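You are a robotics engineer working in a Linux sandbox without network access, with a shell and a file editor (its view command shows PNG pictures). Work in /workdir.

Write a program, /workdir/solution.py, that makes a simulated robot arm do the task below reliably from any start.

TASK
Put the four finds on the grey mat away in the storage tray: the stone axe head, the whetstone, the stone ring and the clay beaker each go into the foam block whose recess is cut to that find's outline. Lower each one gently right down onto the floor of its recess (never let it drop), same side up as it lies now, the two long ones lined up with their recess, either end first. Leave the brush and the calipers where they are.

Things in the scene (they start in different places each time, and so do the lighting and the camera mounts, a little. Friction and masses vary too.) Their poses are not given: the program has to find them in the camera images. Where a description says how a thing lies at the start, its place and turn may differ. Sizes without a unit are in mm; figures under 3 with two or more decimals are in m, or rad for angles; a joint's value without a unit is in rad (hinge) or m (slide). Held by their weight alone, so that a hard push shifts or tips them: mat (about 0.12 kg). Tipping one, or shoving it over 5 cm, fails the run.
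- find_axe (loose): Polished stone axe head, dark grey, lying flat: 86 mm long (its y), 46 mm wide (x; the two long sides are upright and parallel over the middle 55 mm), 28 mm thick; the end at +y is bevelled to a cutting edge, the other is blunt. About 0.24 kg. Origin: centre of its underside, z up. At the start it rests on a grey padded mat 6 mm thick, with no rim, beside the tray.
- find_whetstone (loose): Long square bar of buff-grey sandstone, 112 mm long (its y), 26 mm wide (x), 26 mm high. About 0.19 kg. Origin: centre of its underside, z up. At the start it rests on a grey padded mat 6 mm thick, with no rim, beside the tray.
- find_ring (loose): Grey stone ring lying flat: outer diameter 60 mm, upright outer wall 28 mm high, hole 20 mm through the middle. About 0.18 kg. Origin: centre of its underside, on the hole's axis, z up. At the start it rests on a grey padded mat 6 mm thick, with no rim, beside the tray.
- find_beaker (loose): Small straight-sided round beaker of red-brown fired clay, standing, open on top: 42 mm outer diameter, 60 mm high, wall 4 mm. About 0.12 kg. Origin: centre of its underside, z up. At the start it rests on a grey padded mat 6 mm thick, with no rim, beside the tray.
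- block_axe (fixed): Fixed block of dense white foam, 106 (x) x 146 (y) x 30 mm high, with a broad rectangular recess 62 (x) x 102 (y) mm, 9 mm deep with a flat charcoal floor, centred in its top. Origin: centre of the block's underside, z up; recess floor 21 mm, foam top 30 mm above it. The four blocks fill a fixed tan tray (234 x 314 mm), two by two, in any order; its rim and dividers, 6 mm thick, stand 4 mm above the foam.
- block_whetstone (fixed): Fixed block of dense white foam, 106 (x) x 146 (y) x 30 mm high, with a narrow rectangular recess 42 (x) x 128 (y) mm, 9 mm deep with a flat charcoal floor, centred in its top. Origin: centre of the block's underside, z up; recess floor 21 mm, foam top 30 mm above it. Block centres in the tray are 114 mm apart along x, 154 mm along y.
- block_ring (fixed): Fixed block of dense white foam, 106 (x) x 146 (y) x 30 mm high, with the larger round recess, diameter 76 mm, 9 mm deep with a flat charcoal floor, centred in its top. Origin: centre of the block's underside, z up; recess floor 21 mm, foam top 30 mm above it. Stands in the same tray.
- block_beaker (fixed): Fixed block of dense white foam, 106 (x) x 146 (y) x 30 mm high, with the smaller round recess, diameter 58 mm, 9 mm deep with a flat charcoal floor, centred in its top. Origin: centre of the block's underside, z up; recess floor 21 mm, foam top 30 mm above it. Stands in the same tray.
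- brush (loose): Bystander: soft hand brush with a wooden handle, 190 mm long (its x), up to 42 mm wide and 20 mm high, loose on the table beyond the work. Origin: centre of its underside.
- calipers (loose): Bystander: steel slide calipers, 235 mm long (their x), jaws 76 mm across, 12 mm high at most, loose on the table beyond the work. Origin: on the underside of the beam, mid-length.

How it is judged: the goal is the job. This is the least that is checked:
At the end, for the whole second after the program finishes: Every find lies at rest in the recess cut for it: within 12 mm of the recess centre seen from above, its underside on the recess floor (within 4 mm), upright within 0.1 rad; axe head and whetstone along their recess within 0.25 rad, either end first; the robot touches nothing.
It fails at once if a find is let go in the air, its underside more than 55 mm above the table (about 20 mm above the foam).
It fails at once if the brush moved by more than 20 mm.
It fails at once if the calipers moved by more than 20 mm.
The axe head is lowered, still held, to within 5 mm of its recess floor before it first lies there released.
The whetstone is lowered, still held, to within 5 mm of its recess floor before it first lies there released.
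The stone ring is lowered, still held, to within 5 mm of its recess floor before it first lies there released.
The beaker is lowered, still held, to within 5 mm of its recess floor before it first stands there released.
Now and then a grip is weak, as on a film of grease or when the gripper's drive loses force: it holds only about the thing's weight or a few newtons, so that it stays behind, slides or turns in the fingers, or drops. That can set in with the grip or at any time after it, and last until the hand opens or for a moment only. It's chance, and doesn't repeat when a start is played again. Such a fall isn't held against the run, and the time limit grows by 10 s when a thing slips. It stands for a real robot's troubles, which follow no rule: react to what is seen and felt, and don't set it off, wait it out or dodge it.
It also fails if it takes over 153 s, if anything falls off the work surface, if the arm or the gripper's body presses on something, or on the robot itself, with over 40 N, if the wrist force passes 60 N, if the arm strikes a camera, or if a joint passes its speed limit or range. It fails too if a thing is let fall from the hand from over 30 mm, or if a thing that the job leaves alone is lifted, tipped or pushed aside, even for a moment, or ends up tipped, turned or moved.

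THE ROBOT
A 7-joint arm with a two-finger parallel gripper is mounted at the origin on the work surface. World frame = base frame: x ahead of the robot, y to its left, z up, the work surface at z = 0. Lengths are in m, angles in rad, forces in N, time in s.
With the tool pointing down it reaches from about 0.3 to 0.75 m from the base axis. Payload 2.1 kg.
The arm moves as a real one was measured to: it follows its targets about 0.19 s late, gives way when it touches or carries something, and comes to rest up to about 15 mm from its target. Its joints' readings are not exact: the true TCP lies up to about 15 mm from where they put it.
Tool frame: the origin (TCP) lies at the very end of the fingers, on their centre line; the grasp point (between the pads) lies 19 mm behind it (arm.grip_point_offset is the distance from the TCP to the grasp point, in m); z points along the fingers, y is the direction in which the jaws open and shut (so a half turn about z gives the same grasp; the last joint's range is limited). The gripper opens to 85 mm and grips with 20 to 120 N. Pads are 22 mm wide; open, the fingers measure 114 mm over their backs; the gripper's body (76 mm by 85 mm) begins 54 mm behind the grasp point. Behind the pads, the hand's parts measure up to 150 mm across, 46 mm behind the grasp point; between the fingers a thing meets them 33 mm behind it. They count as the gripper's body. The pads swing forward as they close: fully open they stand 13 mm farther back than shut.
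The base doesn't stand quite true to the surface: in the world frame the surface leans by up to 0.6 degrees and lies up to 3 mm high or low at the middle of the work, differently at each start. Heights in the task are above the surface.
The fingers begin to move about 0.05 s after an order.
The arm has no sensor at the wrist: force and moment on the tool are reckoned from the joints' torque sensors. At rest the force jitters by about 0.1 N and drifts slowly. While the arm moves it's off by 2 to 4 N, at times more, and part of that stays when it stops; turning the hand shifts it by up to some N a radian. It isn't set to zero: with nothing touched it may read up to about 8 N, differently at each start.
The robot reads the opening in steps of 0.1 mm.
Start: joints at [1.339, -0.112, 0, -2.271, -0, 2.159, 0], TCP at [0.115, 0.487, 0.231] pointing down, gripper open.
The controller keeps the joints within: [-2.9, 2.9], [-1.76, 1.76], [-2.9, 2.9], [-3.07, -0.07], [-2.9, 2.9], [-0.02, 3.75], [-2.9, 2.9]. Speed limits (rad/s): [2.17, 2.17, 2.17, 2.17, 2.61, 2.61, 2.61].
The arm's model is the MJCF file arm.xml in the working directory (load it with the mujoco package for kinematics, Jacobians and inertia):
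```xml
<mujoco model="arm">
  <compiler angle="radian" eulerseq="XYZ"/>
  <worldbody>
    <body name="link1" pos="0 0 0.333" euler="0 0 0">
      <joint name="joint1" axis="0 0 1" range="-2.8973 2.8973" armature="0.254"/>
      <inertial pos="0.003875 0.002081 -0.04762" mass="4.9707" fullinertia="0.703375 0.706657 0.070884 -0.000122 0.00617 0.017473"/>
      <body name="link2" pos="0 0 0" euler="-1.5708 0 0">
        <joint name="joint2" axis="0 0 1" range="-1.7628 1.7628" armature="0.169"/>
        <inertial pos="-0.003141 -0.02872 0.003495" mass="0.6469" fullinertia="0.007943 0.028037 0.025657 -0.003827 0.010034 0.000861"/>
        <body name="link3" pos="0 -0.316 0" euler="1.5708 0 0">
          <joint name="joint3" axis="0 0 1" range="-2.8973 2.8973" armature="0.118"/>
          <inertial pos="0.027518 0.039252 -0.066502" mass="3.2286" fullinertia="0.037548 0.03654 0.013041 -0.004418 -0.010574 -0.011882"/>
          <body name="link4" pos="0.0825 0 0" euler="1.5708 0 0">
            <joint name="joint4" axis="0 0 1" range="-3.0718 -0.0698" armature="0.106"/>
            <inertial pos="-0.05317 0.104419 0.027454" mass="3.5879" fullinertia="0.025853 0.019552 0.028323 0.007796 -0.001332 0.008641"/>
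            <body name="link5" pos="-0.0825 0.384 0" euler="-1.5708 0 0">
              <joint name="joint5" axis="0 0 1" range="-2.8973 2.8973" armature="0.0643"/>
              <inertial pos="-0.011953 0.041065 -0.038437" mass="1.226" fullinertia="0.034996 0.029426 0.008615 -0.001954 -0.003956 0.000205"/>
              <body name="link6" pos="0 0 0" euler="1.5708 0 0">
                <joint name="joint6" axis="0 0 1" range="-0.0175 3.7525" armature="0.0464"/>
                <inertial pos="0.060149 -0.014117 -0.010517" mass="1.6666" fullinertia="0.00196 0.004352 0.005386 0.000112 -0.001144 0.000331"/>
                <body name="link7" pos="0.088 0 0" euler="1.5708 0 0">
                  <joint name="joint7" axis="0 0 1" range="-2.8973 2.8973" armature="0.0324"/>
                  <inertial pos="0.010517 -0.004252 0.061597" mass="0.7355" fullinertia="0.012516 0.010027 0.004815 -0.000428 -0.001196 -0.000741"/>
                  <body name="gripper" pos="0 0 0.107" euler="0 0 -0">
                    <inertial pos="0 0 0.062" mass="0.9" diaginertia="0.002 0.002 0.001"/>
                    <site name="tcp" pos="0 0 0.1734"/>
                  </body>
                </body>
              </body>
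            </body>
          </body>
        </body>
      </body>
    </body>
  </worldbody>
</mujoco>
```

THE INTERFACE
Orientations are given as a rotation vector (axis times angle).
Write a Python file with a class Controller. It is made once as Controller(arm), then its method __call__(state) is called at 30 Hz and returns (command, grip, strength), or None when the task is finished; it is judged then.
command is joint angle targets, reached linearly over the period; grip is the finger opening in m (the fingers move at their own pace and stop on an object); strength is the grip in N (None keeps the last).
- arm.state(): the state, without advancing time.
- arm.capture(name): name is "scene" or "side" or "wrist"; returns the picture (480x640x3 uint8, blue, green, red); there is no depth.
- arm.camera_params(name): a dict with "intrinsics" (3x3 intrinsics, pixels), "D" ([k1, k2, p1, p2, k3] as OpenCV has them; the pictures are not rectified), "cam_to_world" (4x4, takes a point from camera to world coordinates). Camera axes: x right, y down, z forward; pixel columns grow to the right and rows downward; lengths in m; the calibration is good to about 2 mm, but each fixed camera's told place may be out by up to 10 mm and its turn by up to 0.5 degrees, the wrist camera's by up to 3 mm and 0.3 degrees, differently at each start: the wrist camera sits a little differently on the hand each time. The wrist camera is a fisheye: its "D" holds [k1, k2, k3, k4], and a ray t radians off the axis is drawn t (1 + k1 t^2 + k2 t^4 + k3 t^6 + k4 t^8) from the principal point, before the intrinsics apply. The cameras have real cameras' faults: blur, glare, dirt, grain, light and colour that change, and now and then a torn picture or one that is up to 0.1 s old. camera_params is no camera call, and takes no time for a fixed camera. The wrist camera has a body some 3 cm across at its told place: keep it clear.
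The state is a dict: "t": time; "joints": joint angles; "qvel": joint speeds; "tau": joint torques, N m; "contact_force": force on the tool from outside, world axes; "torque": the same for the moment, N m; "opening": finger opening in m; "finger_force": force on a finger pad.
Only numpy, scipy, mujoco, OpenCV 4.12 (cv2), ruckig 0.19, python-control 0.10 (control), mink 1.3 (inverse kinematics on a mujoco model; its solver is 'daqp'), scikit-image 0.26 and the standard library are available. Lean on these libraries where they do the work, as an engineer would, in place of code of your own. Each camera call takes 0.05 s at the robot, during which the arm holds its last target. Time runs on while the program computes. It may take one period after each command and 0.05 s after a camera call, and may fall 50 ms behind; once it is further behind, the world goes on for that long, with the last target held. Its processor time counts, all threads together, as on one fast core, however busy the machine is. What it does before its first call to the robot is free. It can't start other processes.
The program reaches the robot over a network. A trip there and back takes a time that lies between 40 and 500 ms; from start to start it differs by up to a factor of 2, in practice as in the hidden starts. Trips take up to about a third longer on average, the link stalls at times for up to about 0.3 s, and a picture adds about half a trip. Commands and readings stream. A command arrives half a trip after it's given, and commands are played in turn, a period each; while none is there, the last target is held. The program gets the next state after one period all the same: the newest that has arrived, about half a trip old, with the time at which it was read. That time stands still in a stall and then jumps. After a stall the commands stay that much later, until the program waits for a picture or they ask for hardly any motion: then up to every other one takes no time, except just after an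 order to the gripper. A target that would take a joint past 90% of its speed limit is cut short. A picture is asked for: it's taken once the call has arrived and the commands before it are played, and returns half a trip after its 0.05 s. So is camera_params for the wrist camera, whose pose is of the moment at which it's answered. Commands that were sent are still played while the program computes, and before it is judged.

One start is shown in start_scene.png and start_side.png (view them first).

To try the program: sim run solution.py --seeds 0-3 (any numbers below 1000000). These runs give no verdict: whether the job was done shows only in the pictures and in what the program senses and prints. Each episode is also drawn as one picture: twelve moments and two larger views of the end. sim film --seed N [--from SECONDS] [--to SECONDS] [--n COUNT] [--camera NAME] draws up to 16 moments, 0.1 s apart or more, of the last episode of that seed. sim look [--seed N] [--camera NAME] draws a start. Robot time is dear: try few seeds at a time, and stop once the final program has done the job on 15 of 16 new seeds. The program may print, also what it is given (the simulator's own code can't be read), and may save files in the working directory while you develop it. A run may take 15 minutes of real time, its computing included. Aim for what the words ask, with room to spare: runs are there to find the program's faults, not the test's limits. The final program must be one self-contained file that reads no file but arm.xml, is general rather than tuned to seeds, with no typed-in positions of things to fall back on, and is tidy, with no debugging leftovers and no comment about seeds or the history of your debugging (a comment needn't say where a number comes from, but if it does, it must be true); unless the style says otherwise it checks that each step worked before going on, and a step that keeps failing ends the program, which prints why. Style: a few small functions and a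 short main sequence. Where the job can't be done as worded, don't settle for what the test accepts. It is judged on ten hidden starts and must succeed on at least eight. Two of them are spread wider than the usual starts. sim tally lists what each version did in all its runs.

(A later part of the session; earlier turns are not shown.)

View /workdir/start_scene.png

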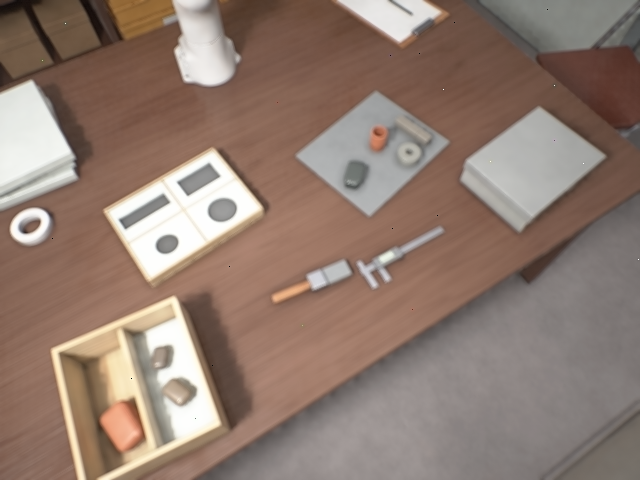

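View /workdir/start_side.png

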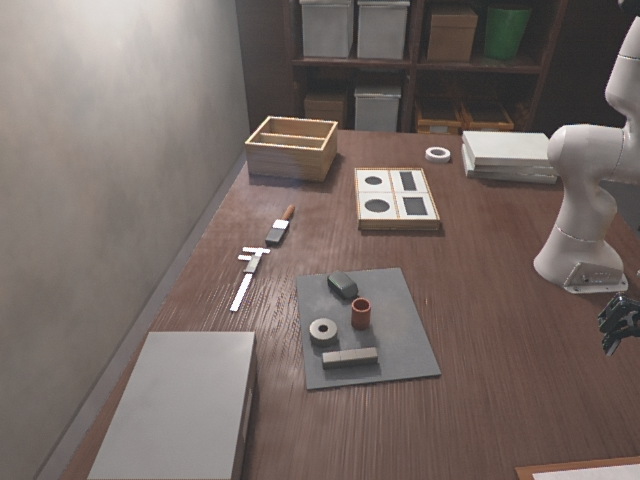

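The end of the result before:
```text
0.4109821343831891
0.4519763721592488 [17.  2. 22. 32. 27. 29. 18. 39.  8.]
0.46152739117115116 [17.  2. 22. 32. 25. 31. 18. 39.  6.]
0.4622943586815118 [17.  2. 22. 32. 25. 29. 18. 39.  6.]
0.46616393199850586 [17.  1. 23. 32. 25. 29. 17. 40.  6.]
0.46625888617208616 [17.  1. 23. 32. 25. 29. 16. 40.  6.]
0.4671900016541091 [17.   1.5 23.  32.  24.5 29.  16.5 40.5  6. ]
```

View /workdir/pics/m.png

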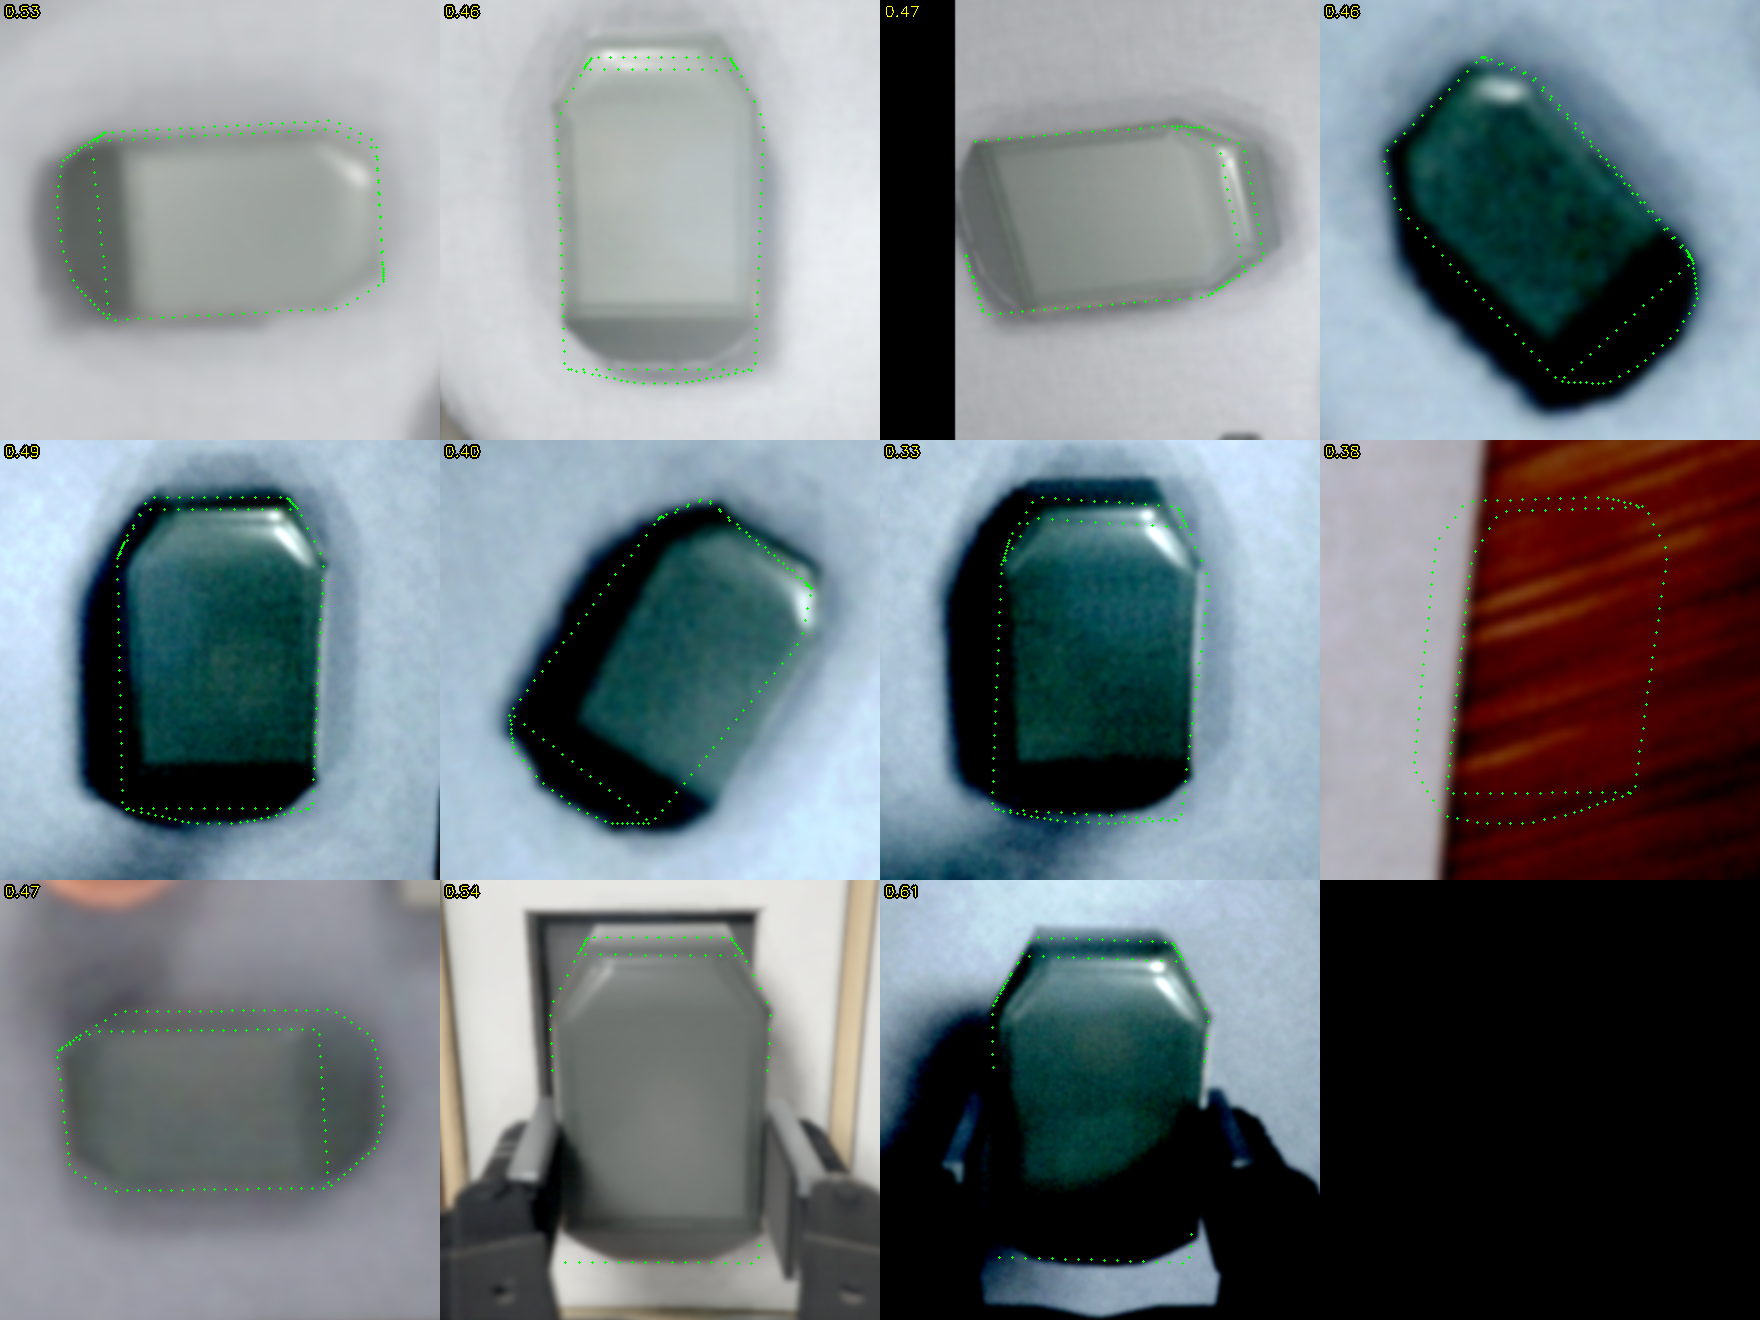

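```bash
cd /workdir; cat > dev/axe2.py <<'E'
import sys; sys.path.insert(0,'dev')
from crop import *
from scipy.optimize import least_squares
np.set_printoptions(precision=1,suppress=True,linewidth=160)
P=pickle.load(open('data/old/a0.pk','rb'))['pics']
T={11:lambda u,v:(215+u/3,145+v/3),8:lambda u,v:((u-600)*220/600,70+v*220/600),12:lambda u,v:(190+(u-1200)*260/600,165+v*260/600)}
obs={11:[(200,46),(398,48),(195,68),(405,66),(142,158),(455,158),(158,486),(452,480),(228,552),(385,548)],
 8:[(1145,155),(1182,332),(1110,152),(1148,347),(990,107),(1062,412),(640,150),(722,455),(608,215),(648,375)],
 12:[(1414,40),(1626,38),(1400,72),(1640,68),(1349,182),(1694,175),(1365,522),(1680,520),(1448,564),(1600,562)]}
at0=pose([.5087,-.301,.0125],np.radians(-177)); A={11:at0,8:at0,12:raised(P[12]['hand']@P[12]['in_hand'],.001)}
V={i:mk(P[i]) for i in obs}
def res(x):
    H=x[:15].reshape(5,3); pts=np.array([h*[s,1,1] for h in H for s in (1,-1)])*MM; r=[]
    for k,i in enumerate(obs):
        d=x[15+4*k:19+4*k]; at=nudged(A[i],np.r_[d[:3],0,0,d[3]]*MM)
        r+=list((V[i].project(apply(at,pts))-np.array([T[i](*o) for o in obs[i]])+.4).ravel())+[d[2]]
    return np.r_[r,10*(H[0,1]+43),3*(H[1,1]+43),H[0,2],3*(H[2,0]-23),3*(H[3,0]-23),H[4,1]-42,H[2,2]-H[3,2]]
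s=least_squares(res,np.r_[15,-43,0,15,-43,20,23,-29,27,23,22,27,12,42,8,np.zeros(12)]); print(s.x[:15].reshape(5,3),s.x[15:],s.fun,sep='\n')
E
python dev/axe2.py
```

```text
[[ 15.9 -43.1  -0.3]
 [ 15.7 -42.4  19.5]
 [ 22.8 -29.4  26.7]
 [ 22.7  21.6  27.2]
 [ 13.   42.3   9.1]]
[ -0.2   0.9  -1.   -5.    3.8   1.8   0.4 -18.5   0.4   3.8   0.3  12.1]
[ 0.6  0.5  0.  -0.9 -0.9 -1.1  0.1 -1.2  0.3  1.2  0.4  0.1  0.1  0.1 -0.6  1.   1.2 -0.2 -1.2  0.6 -1.   0.4 -2.2 -0.   0.9 -1.2  0.  -0.   2.4  0.2  1.1
 -0.3  0.6 -1.1 -1.8  1.6 -2.8 -1.   1.5  1.6  0.5  0.4 -0.   1.4 -1.9  1.1  1.4 -0.8 -1.1 -0.3 -0.2 -1.2  0.9  0.1  0.3  0.2  1.6 -0.1 -1.7 -0.2  0.4  0.1
  0.3 -0.5  1.7 -0.3 -0.7 -0.8  0.3 -0.5]
```

```bash
cd /workdir; python - <<'E'
s=open('solution.py').read()
def cut(a,b,new):
    global s
    i=s.index(a); j=s.index(b,i) if b else len(s); s=s[:i]+new+s[j:]
cut('AXE_HALF = ','# size:','''AXE_HALF = np.array([[16, -43, 0], [16, -43, 20], [23, -29.5, 0], [23, -29.5, 27],
                     [23, 25, 0], [23, 21.5, 27], [14, 42.5, 9]]) * MM

''')
s=s.replace("import numpy as np\n","import numpy as np\nfrom scipy.optimize import linprog\n")
s=s.replace('''def support(view, model, at):
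    """Share of the model's edges in sight that the picture confirms; a long line counts for less."""''','''def support(view, model, at, least_seen=0.85):
    """Share of the model's edges that the picture confirms; a long line counts for less."""''').replace("max(weight @ seen, 0.5 * weight.sum())","max(weight @ seen, least_seen * weight.sum())")
s=s.replace('''np.int32(self.project(corners))), 0)
''','''np.int32(self.project(corners))), 0)

    def hide_edges(self, model, at):
        strokes = model[:, :1] + model[:, 1:2] * np.array([[-6 * MM], [6 * MM]])
        cv2.polylines(self.clear, np.int32(self.project(apply(at, strokes[self.facing(model, at)]))), False, 0, 4)

    def facing(self, model, at):
        eye = relative(at, self.camera)[:3, 3] - model[:, 0]
        faces = np.einsum("nfk,nk->nf", model[:, 2:], eye) > 0
        return faces[:, 0] != faces[:, 1]
''')
cut('    eye = relative(at, view.camera)','    pixels = view.project(apply(at, points))','''    points, tangents = model[view.facing(model, at), :2].swapaxes(0, 1)
''')
cut('def identify','def find_tray_and_mat','''def held_pose(view, name, hand, in_hand):
    """The pose of a gripped find in the tool frame: as expected, unless it has clearly slid or turned."""
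    find = FINDS[name]
    fits = [refine(view, find.model, hand @ in_hand, (.002, .001, .0005, .003, .003, .01), axes=hand[:3, :3])]
    for slide, turn in itertools.product(np.arange(0, find.size[2] - find.hold, 4 * MM), (-.3, -.15, 0, .15, .3)):
        guess = hand @ nudged(np.eye(4), np.r_[UP * slide, 0, turn, 0]) @ in_hand
        fits.append(refine(view, find.model, guess, (.001, .001, .001, .003, .02, .01), axes=hand[:3, :3]))
    scores = [support(view, find.model, at) for at in fits]
    scores[0] = 1.4 * scores[0] + 0.1
    return relative(hand, fits[np.argmax(scores)])


''')
cut('def find_tray_and_mat','# ---------------------------------------------------------------- the robot','''def find_tray_and_mat(views):
    """Rough poses of the tray and the mat, and the order of the blocks, from the fixed cameras."""
    trays, mats = [], []
    workspace = [0.52, 0, 0], (0.28, 0.56), 6 * MM, np.radians(range(0, 180, 5)), 3
    for view in views:
        for at in search(view, ANY_TRAY, *workspace):
            at = refine(view, ANY_TRAY, at, ON_GROUND, (3, 2))
            match = [[support(view, find.recess, at @ pose(cell)) for find in FINDS.values()] for cell in CELLS]
            order = [list(FINDS)[i] for i in linear_sum_assignment(match, maximize=True)[1]]
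            at = refine(view, recesses(order), at, ON_GROUND)
            trays.append((support(view, recesses(order), at), at, order))
        for at in search(view, MAT, *workspace):
            at = refine(view, MAT, at, ON_GROUND)
            mats.append((support(view, MAT, at), at))
    score, tray, order = max(trays, key=lambda fit: fit[0])
    require(score > 0.4, "cannot see the tray")
    score, mat = max(mats, key=lambda fit: fit[0] * (np.linalg.norm((fit[1] - tray)[:2, 3]) > 0.2))
    require(score > 0.35, "cannot see the mat")
    return tray, order, mat


# ---------------------------------------------------------------- what lies where

def body(name, at):
    return apply(at, FINDS[name].model[:, 0])


def is_round(name):
    return len(FINDS[name].yaws) == 1


def within_outline(name, points, margin):
    half = np.array(FINDS[name].size[:2]) / 2 + margin
    return np.linalg.norm(points[:, :2] / half, 2 if is_round(name) else np.inf, axis=1) < 1


def within_border(model, points, margin=0.0):
    return np.all(abs(points[..., :2]) < model[:, 0, :2].max(0) + margin, axis=-1)


def grasp_on(name, at, near):
    """The tool pose that grips a find across its width, turned as nearly as may be like near."""
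    find, yaw = FINDS[name], yaw_of(relative(at, near))
    height = find.hold - pad_setback(find.size[0])
    return at @ pose(UP * height, yaw if is_round(name) else np.copysign(np.pi / 2, yaw)) @ DOWN


class Scene:
    """The poses of the tray, the mat and the finds as last measured."""

    def __init__(self, tray, order, mat):
        self.tray, self.order, self.mat, self.places = tray, order, mat, {}
        self.tray_model = np.vstack([FRAME, recesses(order)])

    def recess(self, name):
        return self.tray @ pose(CELLS[self.order.index(name)] + UP * FLOOR)

    def others(self, name):
        return [body(other, at) for other, at in self.places.items() if other != name]

    def ground(self, points):
        """Height of the table, the mat or the tray under each point."""
        in_tray, in_mat = (apply(np.linalg.inv(frame), points) for frame in (self.tray, self.mat))
        relief = np.full(len(points), RIM_TOP)
        for name, cell in zip(self.order, CELLS):
            relief[np.all(abs(in_tray - cell)[:, :2] < [.054, .074], axis=1)] = FOAM_TOP
            relief[within_outline(name, in_tray - cell, CLEARANCE)] = FLOOR
        return points[:, 2] + np.where(within_border(RIM, in_tray), relief - in_tray[:, 2],
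                                       MAT_TOP * within_border(MAT, in_mat) - in_mat[:, 2])

    def resting(self, name, at, eye):
        """The pose in which a find lies on the ground with its top on the same line of sight."""
        sole = SOLE_GRID[within_outline(name, SOLE_GRID, -1.5 * MM)]
        plane = np.c_[sole[:, :2], np.ones(len(sole))]
        *slope, height = linprog(UP, -plane, -self.ground(apply(at, sole)), bounds=(-0.6, 0.6)).x
        lying = pose(UP * height, yaw_of(at)) @ nudged(np.eye(4), np.array([0, 0, 0, slope[1], -slope[0], 0]))
        seen, top = (apply(frame, UP * FINDS[name].size[2]) for frame in (at, lying))
        return pose(eye + (seen - eye) * (top - eye)[2] / (seen - eye)[2] - top) @ lying

    def measure_tray(self, view, span):
        model, yaws = self.tray_model, yaw_of(self.tray) + np.array([-.025, 0, .025])
        fits = [refine(view, model, guess, NEARLY_LEVEL, (8, 6, 4, 3, 2, 1.5))
                for guess in [self.tray] + search(view, model, self.tray[:3, 3], span, 2.5 * MM, yaws, 2)]
        best = max(fits, key=lambda at: support(view, model, at))
        require(support(view, model, best, 0.15) > 0.2, "cannot see the tray from the hand")
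        self.tray = best

    def measure_mat(self, view):
        guess = search(view, MAT, self.mat[:3, 3], 50 * MM, 3 * MM, [yaw_of(self.mat)], 1)[0]
        self.mat = refine(view, MAT, guess, NEARLY_LEVEL, (10, 8, 6, 4, 3, 2, 1.5))
        require(support(view, MAT, self.mat) > 0.3, "cannot see the mat from the hand")

    def identify(self, view, name, guesses, expected=None):
        """Place a find at the guess that best fits its edges and colour, and any expected pose."""
        find, fits = FINDS[name], []
        for at in guesses + ([] if expected is None else [expected]):
            for reaches in (5, 4, 3), (3, 2, 1.5, 1.5):
                at = refine(view, find.model, self.resting(name, at, view.camera[:3, 3]), ON_GROUND, reaches)
            surprise = 0 if expected is None else min(0.1, 8 * np.linalg.norm((at - expected)[:2, 3]))
            fits.append((support(view, find.model, at) + 0.15 * tint(view, find, at), surprise, at))
        score, _, at = max(fits, key=lambda fit: fit[0] - fit[1], default=(0, 0, None))
        require(score > 0.25, f"cannot see the {name}")
        self.places[name] = at

    def guesses(self, view, name, centre, span, count):
        """Likely level poses of a find, away from the other finds."""
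        taken = np.reshape([points.mean(0) for points in self.others(name)], (-1, 3))
        return [at for at in search(view, FINDS[name].model, centre, span, 2 * MM, FINDS[name].yaws, count)
                if np.all(np.linalg.norm(taken[:, :2] - at[:2, 3], axis=1) > 35 * MM)]

    def plan_grasp(self, name):
        """The grasp that leaves the fingers most room among their neighbours: (merit, tool pose, opening)."""
        at, width = self.places[name], FINDS[name].size[0]
        obstacles = np.vstack([apply(self.tray, RIM[:, 0])] + self.others(name))
        obstacles = obstacles[obstacles[:, 2] > at[2, 3] + 15 * MM, :2]
        turns, options = np.radians(range(-90, 91, 15)) if is_round(name) else [0], []
        for turn, gap in itertools.product(turns, (11 * MM, 8 * MM, 5 * MM)):
            hand = grasp_on(name, at, pose(0, np.arctan2(at[1, 3], at[0, 3]) + turn))
            fingers = np.vstack([circle(26) * [1, .5, 0] + [0, side * (width / 2 + gap + 6 * MM), 0]
                                 for side in (-1, 1)])
            room = cdist(apply(hand, fingers)[:, :2], obstacles).min(initial=25 * MM)
            options.append((min(room, gap) + 0.2 * room - 0.5 * MM * abs(turn), hand, width + 2 * gap))
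        return max(options, key=lambda option: option[0])

    def carry_height(self, name):
        """Height of a find's underside that clears the tray and the finds on the way to its recess."""
        way = np.linspace(self.places[name][:2, 3], self.recess(name)[:2, 3], 40)
        reach = np.hypot(*FINDS[name].size[:2]) / 2 + 20 * MM
        tops = [points[:, 2].max() for points in self.others(name) if cdist(way, points[:, :2]).min() < reach]
        return max([self.tray[2, 3] + RIM_TOP, *tops]) + 20 * MM


''')
s=s.replace("import linprog","import linear_sum_assignment, linprog")
cut('ON_TABLE =','\n\nclass Setback','''ON_GROUND = (.02, .02, .0003, .001, .001, .2)
NEARLY_LEVEL = (.01, .01, .01, .005, .005, .1)
''')
s=s.replace("CELLS = np.array","CLEARANCE = 8 * MM                          # between a find and the wall of its recess\nCELLS = np.array",1)
s=s.replace("PAD_OUTLINE =","SOLE_GRID = np.mgrid[-57:58:3, -57:58:3, :1].reshape(3, -1).T * MM\nPAD_OUTLINE =",1)
cut('class Controller',None,'''class Controller:
    def __init__(self, arm):
        self.robot = Robot(arm)
        self.scene = self.in_hand = None
        self.commands = self.main()

    def __call__(self, state):
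        self.robot.state = state
        return next(self.commands, None)

    def main(self):
        try:
            yield from self.persist("survey", lambda again: self.survey())
            waiting = list(FINDS)
            while waiting:      # the tall beaker first, then whichever has most room around it
                name = max(waiting, key=lambda n: (n == "beaker", self.scene.plan_grasp(n)[0]))
                yield from self.persist(name, lambda again: self.put_away(name, again))
                waiting.remove(name)
            print("All four finds are in their recesses.")
        except Setback as reason:
            print(f"Stopped: {reason}")

    def persist(self, label, action, attempts=4):
        for attempt in range(attempts):
            try:
                return (yield from action(attempt > 0))
            except Setback as reason:
                print(f"{self.robot.state['t']:.1f} s, {label}: {reason}")
        raise Setback(f"{label} failed {attempts} times")

    def put_away(self, name, again):
        try:
            if again:
                yield from self.relocate(name)
            grasp, opening = yield from self.aim(name)
            yield from self.pick(name, grasp, opening)
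            yield from self.carry(name)
            yield from self.place(name)
            yield from self.verify(name)
        except Setback:
            yield from self.recover(name)
            raise

    def survey(self):
        """Find the tray and the finds, and calibrate the wrist camera against the finger tips."""
        robot = self.robot
        views = [View(robot.arm.capture(name), robot.arm.camera_params(name)) for name in ("scene", "side")]
        scene = self.scene = Scene(*find_tray_and_mat(views))
        yield from robot.stop_at(hand_at(scene.tray[:3, 3], yaw_of(scene.tray)) @ pose([-.085, 0, -.22]))
        robot.calibrate_camera()
        scene.measure_tray(robot.look(), 50 * MM)
        yield from robot.stop_at(hand_at(scene.mat[:3, 3], yaw_of(scene.mat)) @ pose([.02, 0, -.32]))
        view = robot.look()
        scene.measure_mat(view)
        for name in FINDS:
            guesses = [at for at in scene.guesses(view, name, apply(scene.mat, UP * MAT_TOP), 0.18, 60)
                       if within_border(MAT, relative(scene.mat, at)[:3, 3], -15 * MM)]
            scene.identify(view, name, guesses[:10])
            view.hide(body(name, scene.places[name]))

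    def relocate(self, name):
        """Look for a find around where it was last known; it may lie on the tray, and askew."""
        robot, scene = self.robot, self.scene
        spot = np.r_[scene.places[name][:2, 3], scene.tray[2, 3]]
        yield from robot.stop_at(hand_at(spot, yaw_of(robot.target) + 0.5) @ pose([.02, 0, -.2]))
        view = robot.look()
        if within_border(RIM, relative(scene.tray, pose(spot))[:3, 3], 30 * MM):
            scene.measure_tray(view, 20 * MM)
            view.hide_edges(scene.tray_model, scene.tray)
        for points in scene.others(name):
            view.hide(points)
        scene.identify(view, name, [at for height in (MAT_TOP, FOAM_TOP)
                                    for at in scene.guesses(view, name, spot + UP * height, 0.13, 8)])

    def aim(self, name):
        """Measure a find from just above it. Returns the tool pose and the opening to grasp it with."""
        robot, scene = self.robot, self.scene
        _, grasp, opening = scene.plan_grasp(name)
        yield from robot.move(raised(grasp, scene.tray[2, 3] + TRAVEL - grasp[2, 3]))
        yield from robot.stop_at(grasp @ pose(-55 * MM * UP))
        view, expected = robot.look(), scene.places[name]
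        if within_border(RIM, relative(scene.tray, expected)[:3, 3]):
            scene.measure_tray(view, 20 * MM)
            view.hide_edges(scene.tray_model, scene.tray)
        scene.identify(view, name, scene.guesses(view, name, expected[:3, 3], 20 * MM, 5), expected)
        return grasp_on(name, scene.places[name], grasp), opening

    def pick(self, name, grasp, opening):
        robot, find = self.robot, FINDS[name]
        approach = grasp[:3, 2] * (find.size[2] - find.hold + 8 * MM)
        robot.grip = opening
        yield from robot.move(pose(-approach) @ grasp, 0.12)
        yield from robot.settle(1.5 * MM)
        require(not (yield from robot.advance(approach, 0.03)), "the fingers met something on the way down")
        robot.target = grasp
        yield from robot.settle()
        yield from robot.set_fingers(find.size[0] - 14 * MM)
        require(abs(robot.state["opening"] - find.size[0]) < 5 * MM, "the fingers did not close on it")
        require(robot.state["finger_force"] > STRENGTH / 2, "the grip is too weak to lift it")
        robot.load = find
        self.in_hand = relative(robot.hand(), self.scene.places[name])
        self.in_hand[1, 3] = 0      # the jaws have centred it

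    def hand_for(self, name):
        """The tool pose that sets the held find on the floor of its recess."""
        recess, hand = self.scene.recess(name), self.robot.target
        yaws = [yaw_of(hand @ self.in_hand)] if is_round(name) else yaw_of(recess) + np.array([0, np.pi])
        options = [pose(recess[:3, 3], yaw) @ np.linalg.inv(self.in_hand) for yaw in yaws]
        return max(options, key=lambda option: option[:3, 0] @ (hand[:3, 0] + unit(recess[:3, 3])))

    def carry(self, name):
        """Lift a find, see that it came along properly, and bring it low over its recess."""
        robot, scene = self.robot, self.scene
        height = scene.carry_height(name)
        yield from robot.stop_at(raised(robot.target, height - scene.places[name][2, 3]), 0.1)
        slip = step_between(self.in_hand, held_pose(robot.look(), name, robot.hand(), self.in_hand))
        require(slip[2] < 5 * MM and abs(slip[4]) < 0.12, "it slid in the fingers")
        goal = self.hand_for(name)
        yield from robot.move(raised(goal, height - scene.recess(name)[2, 3]), 0.22)
        yield from robot.stop_at(raised(goal, 28 * MM), 0.1)

    def place(self, name):
        """Line the find up with its recess, both seen in one picture, and lower it onto the floor."""
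        robot, scene = self.robot, self.scene
        for _ in range(2):
            view = robot.look()
            self.in_hand = held_pose(view, name, robot.hand(), self.in_hand)
            for points in [body(name, robot.hand() @ self.in_hand)] + scene.others(name):
                view.hide(points)
            scene.measure_tray(view, 20 * MM)
            goal = self.hand_for(name)
            yield from robot.move(raised(goal, 16 * MM))
            yield from robot.settle(1.5 * MM)
            touched = yield from robot.advance(-45 * MM * UP, 0.015)
            if touched and robot.hand()[2, 3] - goal[2, 3] < 5 * MM:
                scene.places[name] = robot.hand() @ self.in_hand
                return (yield from robot.release(FINDS[name].size[0] + 18 * MM))
            yield from robot.stop_at(raised(goal, 28 * MM), 0.1)
        raise Setback("it does not go down onto the floor of its recess")

    def verify(self, name):
        robot, scene = self.robot, self.scene
        yield from robot.rise_to(scene.tray[2, 3] + TRAVEL)
        robot.grip = OPEN
        yield from robot.wait(0.5)
        yield from robot.rest()
        view = robot.look()
        scene.measure_tray(view, 10 * MM)
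        view.hide_edges(scene.tray_model, scene.tray)
        guesses = scene.guesses(view, name, scene.recess(name)[:3, 3], 20 * MM, 3)
        scene.identify(view, name, guesses, scene.places[name])
        lying = relative(scene.recess(name), scene.places[name])
        require(np.all(within_outline(name, body(name, lying), CLEARANCE + MM)), "it does not lie in its recess")

    def recover(self, name):
        """After a setback, set down what is still held, free the hand and draw back."""
        robot = self.robot
        if robot.holding():
            with contextlib.suppress(Setback):
                yield from robot.advance(-0.15 * UP, 0.025)
        if robot.load:
            self.scene.places[name] = robot.hand() @ self.in_hand
        yield from robot.release(max(robot.grip, robot.state["opening"] + 14 * MM))
        yield from robot.rise_to(self.scene.tray[2, 3] + TRAVEL)
        robot.grip = OPEN
''')
open('solution.py','w').write(s)
E
cat > dev/ev.py <<'E'
import sys,glob,time; sys.path.insert(0,'dev')
from crop import *
import solution as S
np.set_printoptions(precision=2,suppress=True,linewidth=200)
def allfits(sc,v,n,g,exp=None):
    rec=[]; o=S.tint
    def t(v,f,at): x=o(v,f,at); rec.append((support(v,f.model,at),x,at)); return x
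    S.tint=t
    try: sc.identify(v,n,g,exp)
    except Setback as e: print(e)
    S.tint=o; at=sc.places[n]; me=[r for r in rec if r[2] is at] or [(0,0)]
    d=[np.linalg.norm((r[2]-at)[:2,3]) for r in rec]
    return '%.2f t%.1f tot %.2f near %.2f far %.2f'%(*me[0][:2],me[0][0]+.15*me[0][1],max([r[0]+.15*r[1] for r,x in zip(rec,d) if .004<x<.025],default=0),max([r[0]+.15*r[1] for r,x in zip(rec,d) if x>.025],default=0))
out=[]
for f in sys.argv[2:]:
    P=pickle.load(open(f,'rb'))['pics']; tag=f.split('/')[-1][:-3]
    sc=Scene(*find_tray_and_mat([mk(P[0]),mk(P[1])])); sc.measure_tray(mk(P[3]),.05); v=mk(P[4]); sc.measure_mat(v); print(tag,'mat',sc.mat[:3,2:].T*1e3,support(v,MAT,sc.mat))
    def rep(i,n,m,at=None):
        at=sc.places[n] if at is None else at; print(' ',i,P[i]['phase'][0],n,(at[:3,3]*1e3).round(1),m)
        if n[0] in sys.argv[1]: out.append(crop(P[i],n,at,f"{tag} {i} {P[i]['phase'][0]}"))
    for n in FINDS:
        g=[a for a in sc.guesses(v,n,apply(sc.mat,UP*MAT_TOP),.18,60) if within_border(MAT,relative(sc.mat,a)[:3,3],-.015)]
        rep(4,n,allfits(sc,v,n,g[:10])); v.hide(body(n,sc.places[n]))
    for i in range(5,len(P)-3*(tag=='a0')-7*(tag=='a5')):
        p=P[i]; ph,n=p['phase']; v=mk(p); m=''
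        if ph in('carry','place'):
            ih=held_pose(v,n,p['hand'],p['in_hand']); at=p['hand']@ih; m='%s %.2f'%((step_between(p['in_hand'],ih)*1e3).round(1),support(v,FINDS[n].model,at))
            if ph=='place':
                for b in [body(n,at)]+sc.others(n): v.hide(b)
                sc.measure_tray(v,.02); sc.places[n]=pose(sc.recess(n)[:3,3],yaw_of(at)); m+=' tray %.2f %s'%(support(v,sc.tray_model,sc.tray,.15),sc.recess(n)[:3,3]*1e3)
            print(' ',i,ph,n,m); continue
        e=sc.places[n]
        if within_border(RIM,relative(sc.tray,e)[:3,3]): sc.measure_tray(v,.02); m=' tray %.2f %s'%(support(v,sc.tray_model,sc.tray,.15),sc.recess(n)[:3,3]*1e3); v.hide_edges(sc.tray_model,sc.tray)
        if ph=='relocate':
            for b in sc.others(n): v.hide(b)
            spot=np.r_[e[:2,3],sc.tray[2,3]]; rep(i,n,allfits(sc,v,n,[a for h in (MAT_TOP,FOAM_TOP) for a in sc.guesses(v,n,spot+UP*h,.13,8)])+m)
        else: rep(i,n,allfits(sc,v,n,sc.guesses(v,n,e[:3,3],.02,5),e)+m)
sheet(out[:42],6)
E
OMP_NUM_THREADS=1 python dev/ev.py wa data/old/a*.pk
```

View /workdir/pics/m.png

```text
a0 mat [[ -10.13    7.93  999.92]
 [ 516.2  -297.24    9.06]] 0.9014363735811639
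  4 survey beaker [ 613.3 -330.4   16.3] 0.69 t1.0 tot 0.83 near 0.38 far 0.27
  4 survey ring [ 567.2 -201.9   14.8] 0.74 t0.8 tot 0.86 near 0.24 far 0.31
  4 survey whetstone [ 445.5 -370.7   14.9] 0.59 t0.9 tot 0.73 near 0.51 far 0.42
  4 survey axe [ 512.3 -307.2   15.1] 0.58 t0.5 tot 0.66 near 0.44 far 0.42
  5 aim beaker [ 607.  -323.8   16. ] 0.61 t1.0 tot 0.75 near 0.46 far 0.17
  6 place beaker [-1.   0.4  0.1 -0.9  1.1 -0.5] 0.41 tray 0.69 [608.13 233.94  36.98]
  7 verify beaker [608.  231.6  37.4] 0.74 t1.0 tot 0.88 near 0.28 far 0.26 tray 0.65 [609.18 233.56  37.47]
  8 aim ring [ 566.3 -192.2   14.5] 0.66 t0.8 tot 0.78 near 0.25 far 0.00
  9 place ring [ 0.5  0.1 -0.2 -0.3  1.2  0.3] 0.55 tray 0.76 [494.7  253.01  35.66]
  10 verify ring [498.4 252.1  36. ] 0.69 t0.3 tot 0.73 near 0.17 far 0.13 tray 0.62 [497.05 251.86  35.88]
  11 aim axe [ 509.5 -300.7   14.9] 0.45 t0.5 tot 0.53 near 0.45 far 0.13
  12 place axe [-1.4 -0.6  0.5 -0.2 -0.6  2.7] 0.49 tray 0.73 [471.26  98.19  35.3 ]
a1 mat [[-13.03   6.31 999.9 ]
 [533.21 139.15   7.55]] 0.9382930866320617
  4 survey beaker [523.8  24.7  14.1] 0.73 t1.0 tot 0.88 near 0.40 far 0.35
  4 survey ring [502.9 254.5  12.4] 0.84 t1.0 tot 0.99 near 0.44 far 0.50
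  4 survey whetstone [627.  128.3  14.8] 0.66 t1.0 tot 0.81 near 0.28 far 0.36
  4 survey axe [502.5 144.1  13.1] 0.43 t1.0 tot 0.58 near 0.48 far 0.44
  5 aim beaker [515.4  26.6  13.9] 0.73 t1.0 tot 0.88 near 0.46 far 0.05
  6 carry beaker [-1.   0.1  0.1 -0.6  0.6 -0.2] 0.29
  7 relocate beaker [521.5  21.8  14.1] 0.72 t1.0 tot 0.87 near 0.00 far 0.26
  8 aim beaker [516.7  25.2  14. ] 0.74 t1.0 tot 0.89 near 0.49 far 0.24
  9 carry beaker [-0.8 -0.2 -0.  -0.4 -0.7  0.2] 0.46
  10 place beaker [-1.2 -0.5 -0.  -0.   0.5 -0. ] 0.33 tray 0.64 [ 558.51 -392.38   36.58]
  11 verify beaker [ 559.8 -394.6   34.6] 0.60 t1.0 tot 0.75 near 0.30 far 0.00 tray 0.64 [ 558.59 -392.78   34.55]
  12 aim ring [498.2 261.2  12.5] 0.74 t0.9 tot 0.88 near 0.35 far 0.00
  13 carry ring [ 0.2 -0.1 -0.1 -0.3  1.2 -0.2] 0.49
  14 place ring [0.8 0.1 0.5 0.3 0.2 0.2] 0.46 tray 0.65 [ 540.02 -236.2    33.43]
  15 verify ring [ 541.4 -238.3   36.8] 0.55 t0.6 tot 0.64 near 0.00 far 0.20 tray 0.60 [ 541.44 -236.75   36.87]
  16 aim whetstone [620.6 127.5  14.6] 0.49 t1.0 tot 0.64 near 0.52 far 0.02
  17 carry whetstone [ 1.5 -0.3 -0.1  0.1 -0.4 -5.3] 0.40
  18 place whetstone [ 2.6  0.2 -0.1  0.  -0.5 -7.5] 0.26 tray 0.63 [ 444.76 -406.39   38.2 ]
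  19 verify whetstone [ 446.5 -408.7   34.3] 0.54 t0.7 tot 0.65 near 0.56 far 0.37 tray 0.56 [ 446.3  -408.81   34.43]
  20 aim axe [495.6 148.9  12.9] 0.44 t1.0 tot 0.59 near 0.48 far 0.00
  21 carry axe [ 0.4  0.6 -0.6  0.3  0.6 -3.4] 0.48
  22 relocate axe [502.  149.4  13.1] 0.42 t1.0 tot 0.57 near 0.54 far 0.40
  23 aim axe [498.9 154.5  13.1] 0.43 t1.0 tot 0.58 near 0.49 far 0.00
  24 carry axe [-1.1  1.5 -0.   0.2 -0.1 -2.4] 0.24
  25 relocate axe [502.7 153.2  13.1] 0.46 t1.0 tot 0.61 near 0.51 far 0.30
  26 aim axe [503.5 153.   13. ] 0.33 t1.0 tot 0.48 near 0.49 far 0.00
  27 relocate axe [502.2 154.6  13.1] 0.46 t1.0 tot 0.61 near 0.56 far 0.22
  28 aim axe [501.4 153.2  13. ] 0.30 t1.0 tot 0.45 near 0.48 far 0.00
a5 mat [[-13.6   -2.67 999.9 ]
 [489.31 229.32   6.97]] 0.9026675546283692
  4 survey beaker [469.9 106.9  12.4] 0.75 t1.0 tot 0.90 near 0.47 far 0.31
  4 survey ring [437.  347.5  12.5] 0.74 t1.0 tot 0.89 near 0.46 far 0.47
  4 survey whetstone [440.2 268.3  12.4] 0.62 t1.0 tot 0.77 near 0.00 far 0.62
  4 survey axe [580.5 271.1  14.3] 0.41 t0.9 tot 0.55 near 0.47 far 0.43
  5 aim beaker [462.3 107.9  12.2] 0.66 t1.0 tot 0.81 near 0.53 far 0.13
  6 carry beaker [-0.7 -0.1 -0.   0.1  1.1  0.2] 0.37
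  7 place beaker [ 0.2 -0.9  0.2 -0.3  1.5  0.2] 0.29 tray 0.70 [502.75 -86.01  30.07]
  8 verify beaker [503.2 -87.5  31.1] 0.69 t1.0 tot 0.84 near 0.41 far -0.07 tray 0.67 [503.91 -86.88  31.12]
  9 aim ring [430.3 353.   12.5] 0.66 t0.9 tot 0.80 near 0.33 far 0.00
  10 carry ring [ 1.7 -0.1 -0.4 -0.5  0.1 -0.3] 0.54
  11 place ring [ 1.1 -0.2 -0.5 -0.2  0.6 -0. ] 0.38 tray 0.66 [ 491.08 -243.65   30.45]
  12 verify ring [ 494.  -245.8   29.4] 0.63 t0.9 tot 0.77 near 0.00 far 0.26 tray 0.62 [ 491.73 -244.85   29.32]
a6 mat [[ -10.2     7.21  999.92]
 [ 539.9  -194.68    9.93]] 0.9169363169262514
  4 survey beaker [ 542.3 -294.1   16.7] 0.65 t1.0 tot 0.80 near 0.35 far 0.24
  4 survey ring [586.4 -91.4  15.6] 0.68 t0.9 tot 0.81 near 0.31 far 0.34
  4 survey whetstone [ 494.7 -225.7   15.6] 0.58 t0.9 tot 0.73 near 0.62 far 0.20
  4 survey axe [ 618.6 -259.5   17.2] 0.43 t0.9 tot 0.56 near 0.00 far 0.37
  5 aim beaker [ 534.3 -288.2   16.4] 0.61 t1.0 tot 0.76 near 0.36 far 0.10
  6 carry beaker [-0.5  0.3  0.1  0.   1.3 -0.2] 0.32
  7 relocate beaker [ 537.8 -295.2   16.6] 0.67 t0.9 tot 0.81 near 0.00 far 0.15
  8 aim beaker [ 536.  -290.    16.5] 0.68 t1.0 tot 0.82 near 0.37 far 0.04
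  9 carry beaker [-1.4 -0.2  0.4  0.4  0.2 -0. ] 0.43
  10 place beaker [-1.7  0.1  0.2  0.4 -0.6 -0.1] 0.40 tray 0.70 [620.68 141.64  36.33]
  11 verify beaker [621.  141.   35.5] 0.66 t1.0 tot 0.81 near 0.27 far 0.25 tray 0.70 [621.19 140.97  35.54]
  12 aim ring [584.2 -82.   15.4] 0.55 t0.9 tot 0.69 near 0.30 far 0.00
  13 relocate ring [590.5 -82.   15.6] 0.72 t0.9 tot 0.85 near 0.29 far 0.25
  14 aim ring [586.4 -77.4  15.4] 0.57 t0.9 tot 0.70 near 0.29 far 0.00
  15 carry ring [-0.1 -0.3 -0.7  0.1  0.7  0.3] 0.46
  16 place ring [-0.4 -0.1 -0.4 -0.1  0.2  0.5] 0.60 tray 0.64 [625.87 299.25  36.62]
  17 verify ring [629.4 299.1  36.6] 0.65 t0.5 tot 0.73 near 0.17 far 0.16 tray 0.63 [627.91 298.13  36.64]
  18 aim whetstone [ 488.9 -219.2   15.5] 0.52 t1.0 tot 0.67 near 0.57 far 0.14
  19 carry whetstone [ 0.9 -0.   0.   0.1  0.2  2. ] 0.42
  20 place whetstone [ 0.4 -0.2 -0.1  0.  -0.7 -2.5] 0.42 tray 0.63 [511.65 304.85  39.1 ]
  21 verify whetstone [515.6 303.9  40.5] 0.59 t0.6 tot 0.68 near 0.58 far 0.24 tray 0.64 [513.56 304.35  40.47]
  22 relocate whetstone [518.9 302.9  40.2] 0.59 t0.6 tot 0.67 near 0.60 far 0.50 tray 0.73 [517.67 304.6   40.24]
  23 aim whetstone [513.6 308.3  39.5] 0.56 t0.6 tot 0.66 near 0.59 far 0.32 tray 0.56 [511.55 304.97  39.41]
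  24 carry whetstone [-2.2 -1.5  0.3 -0.5 -0.  -2.2] 0.42
  25 place whetstone [-0.4 -1.5  0.2 -0.3 -0.  -5.9] 0.32 tray 0.66 [512.08 304.98  39.17]
  26 verify whetstone [516.5 304.2  41.9] 0.61 t0.6 tot 0.70 near 0.58 far 0.19 tray 0.61 [513.53 302.67  41.94]
  27 relocate whetstone [519.7 303.4  40.6] 0.60 t0.6 tot 0.69 near 0.62 far 0.49 tray 0.70 [517.75 304.64  40.59]
  28 aim whetstone [512.8 306.3  39.7] 0.47 t0.5 tot 0.55 near 0.39 far 0.03 tray 0.57 [511.22 304.96  39.65]
  29 carry whetstone [-0.5 -0.1 -0.  -0.  -0.1 -1. ] 0.20
  30 relocate whetstone [521.4 321.   45.4] 0.62 t0.5 tot 0.68 near 0.68 far 0.50 tray 0.73 [517.82 304.82  40.63]
  31 aim whetstone [516.  303.7  40.5] 0.57 t0.6 tot 0.66 near 0.45 far 0.32 tray 0.54 [512.78 304.33  40.4 ]
  32 carry whetstone [ 3.  -1.  -0.1 -0.2 -0.3 -7.6] 0.20
```

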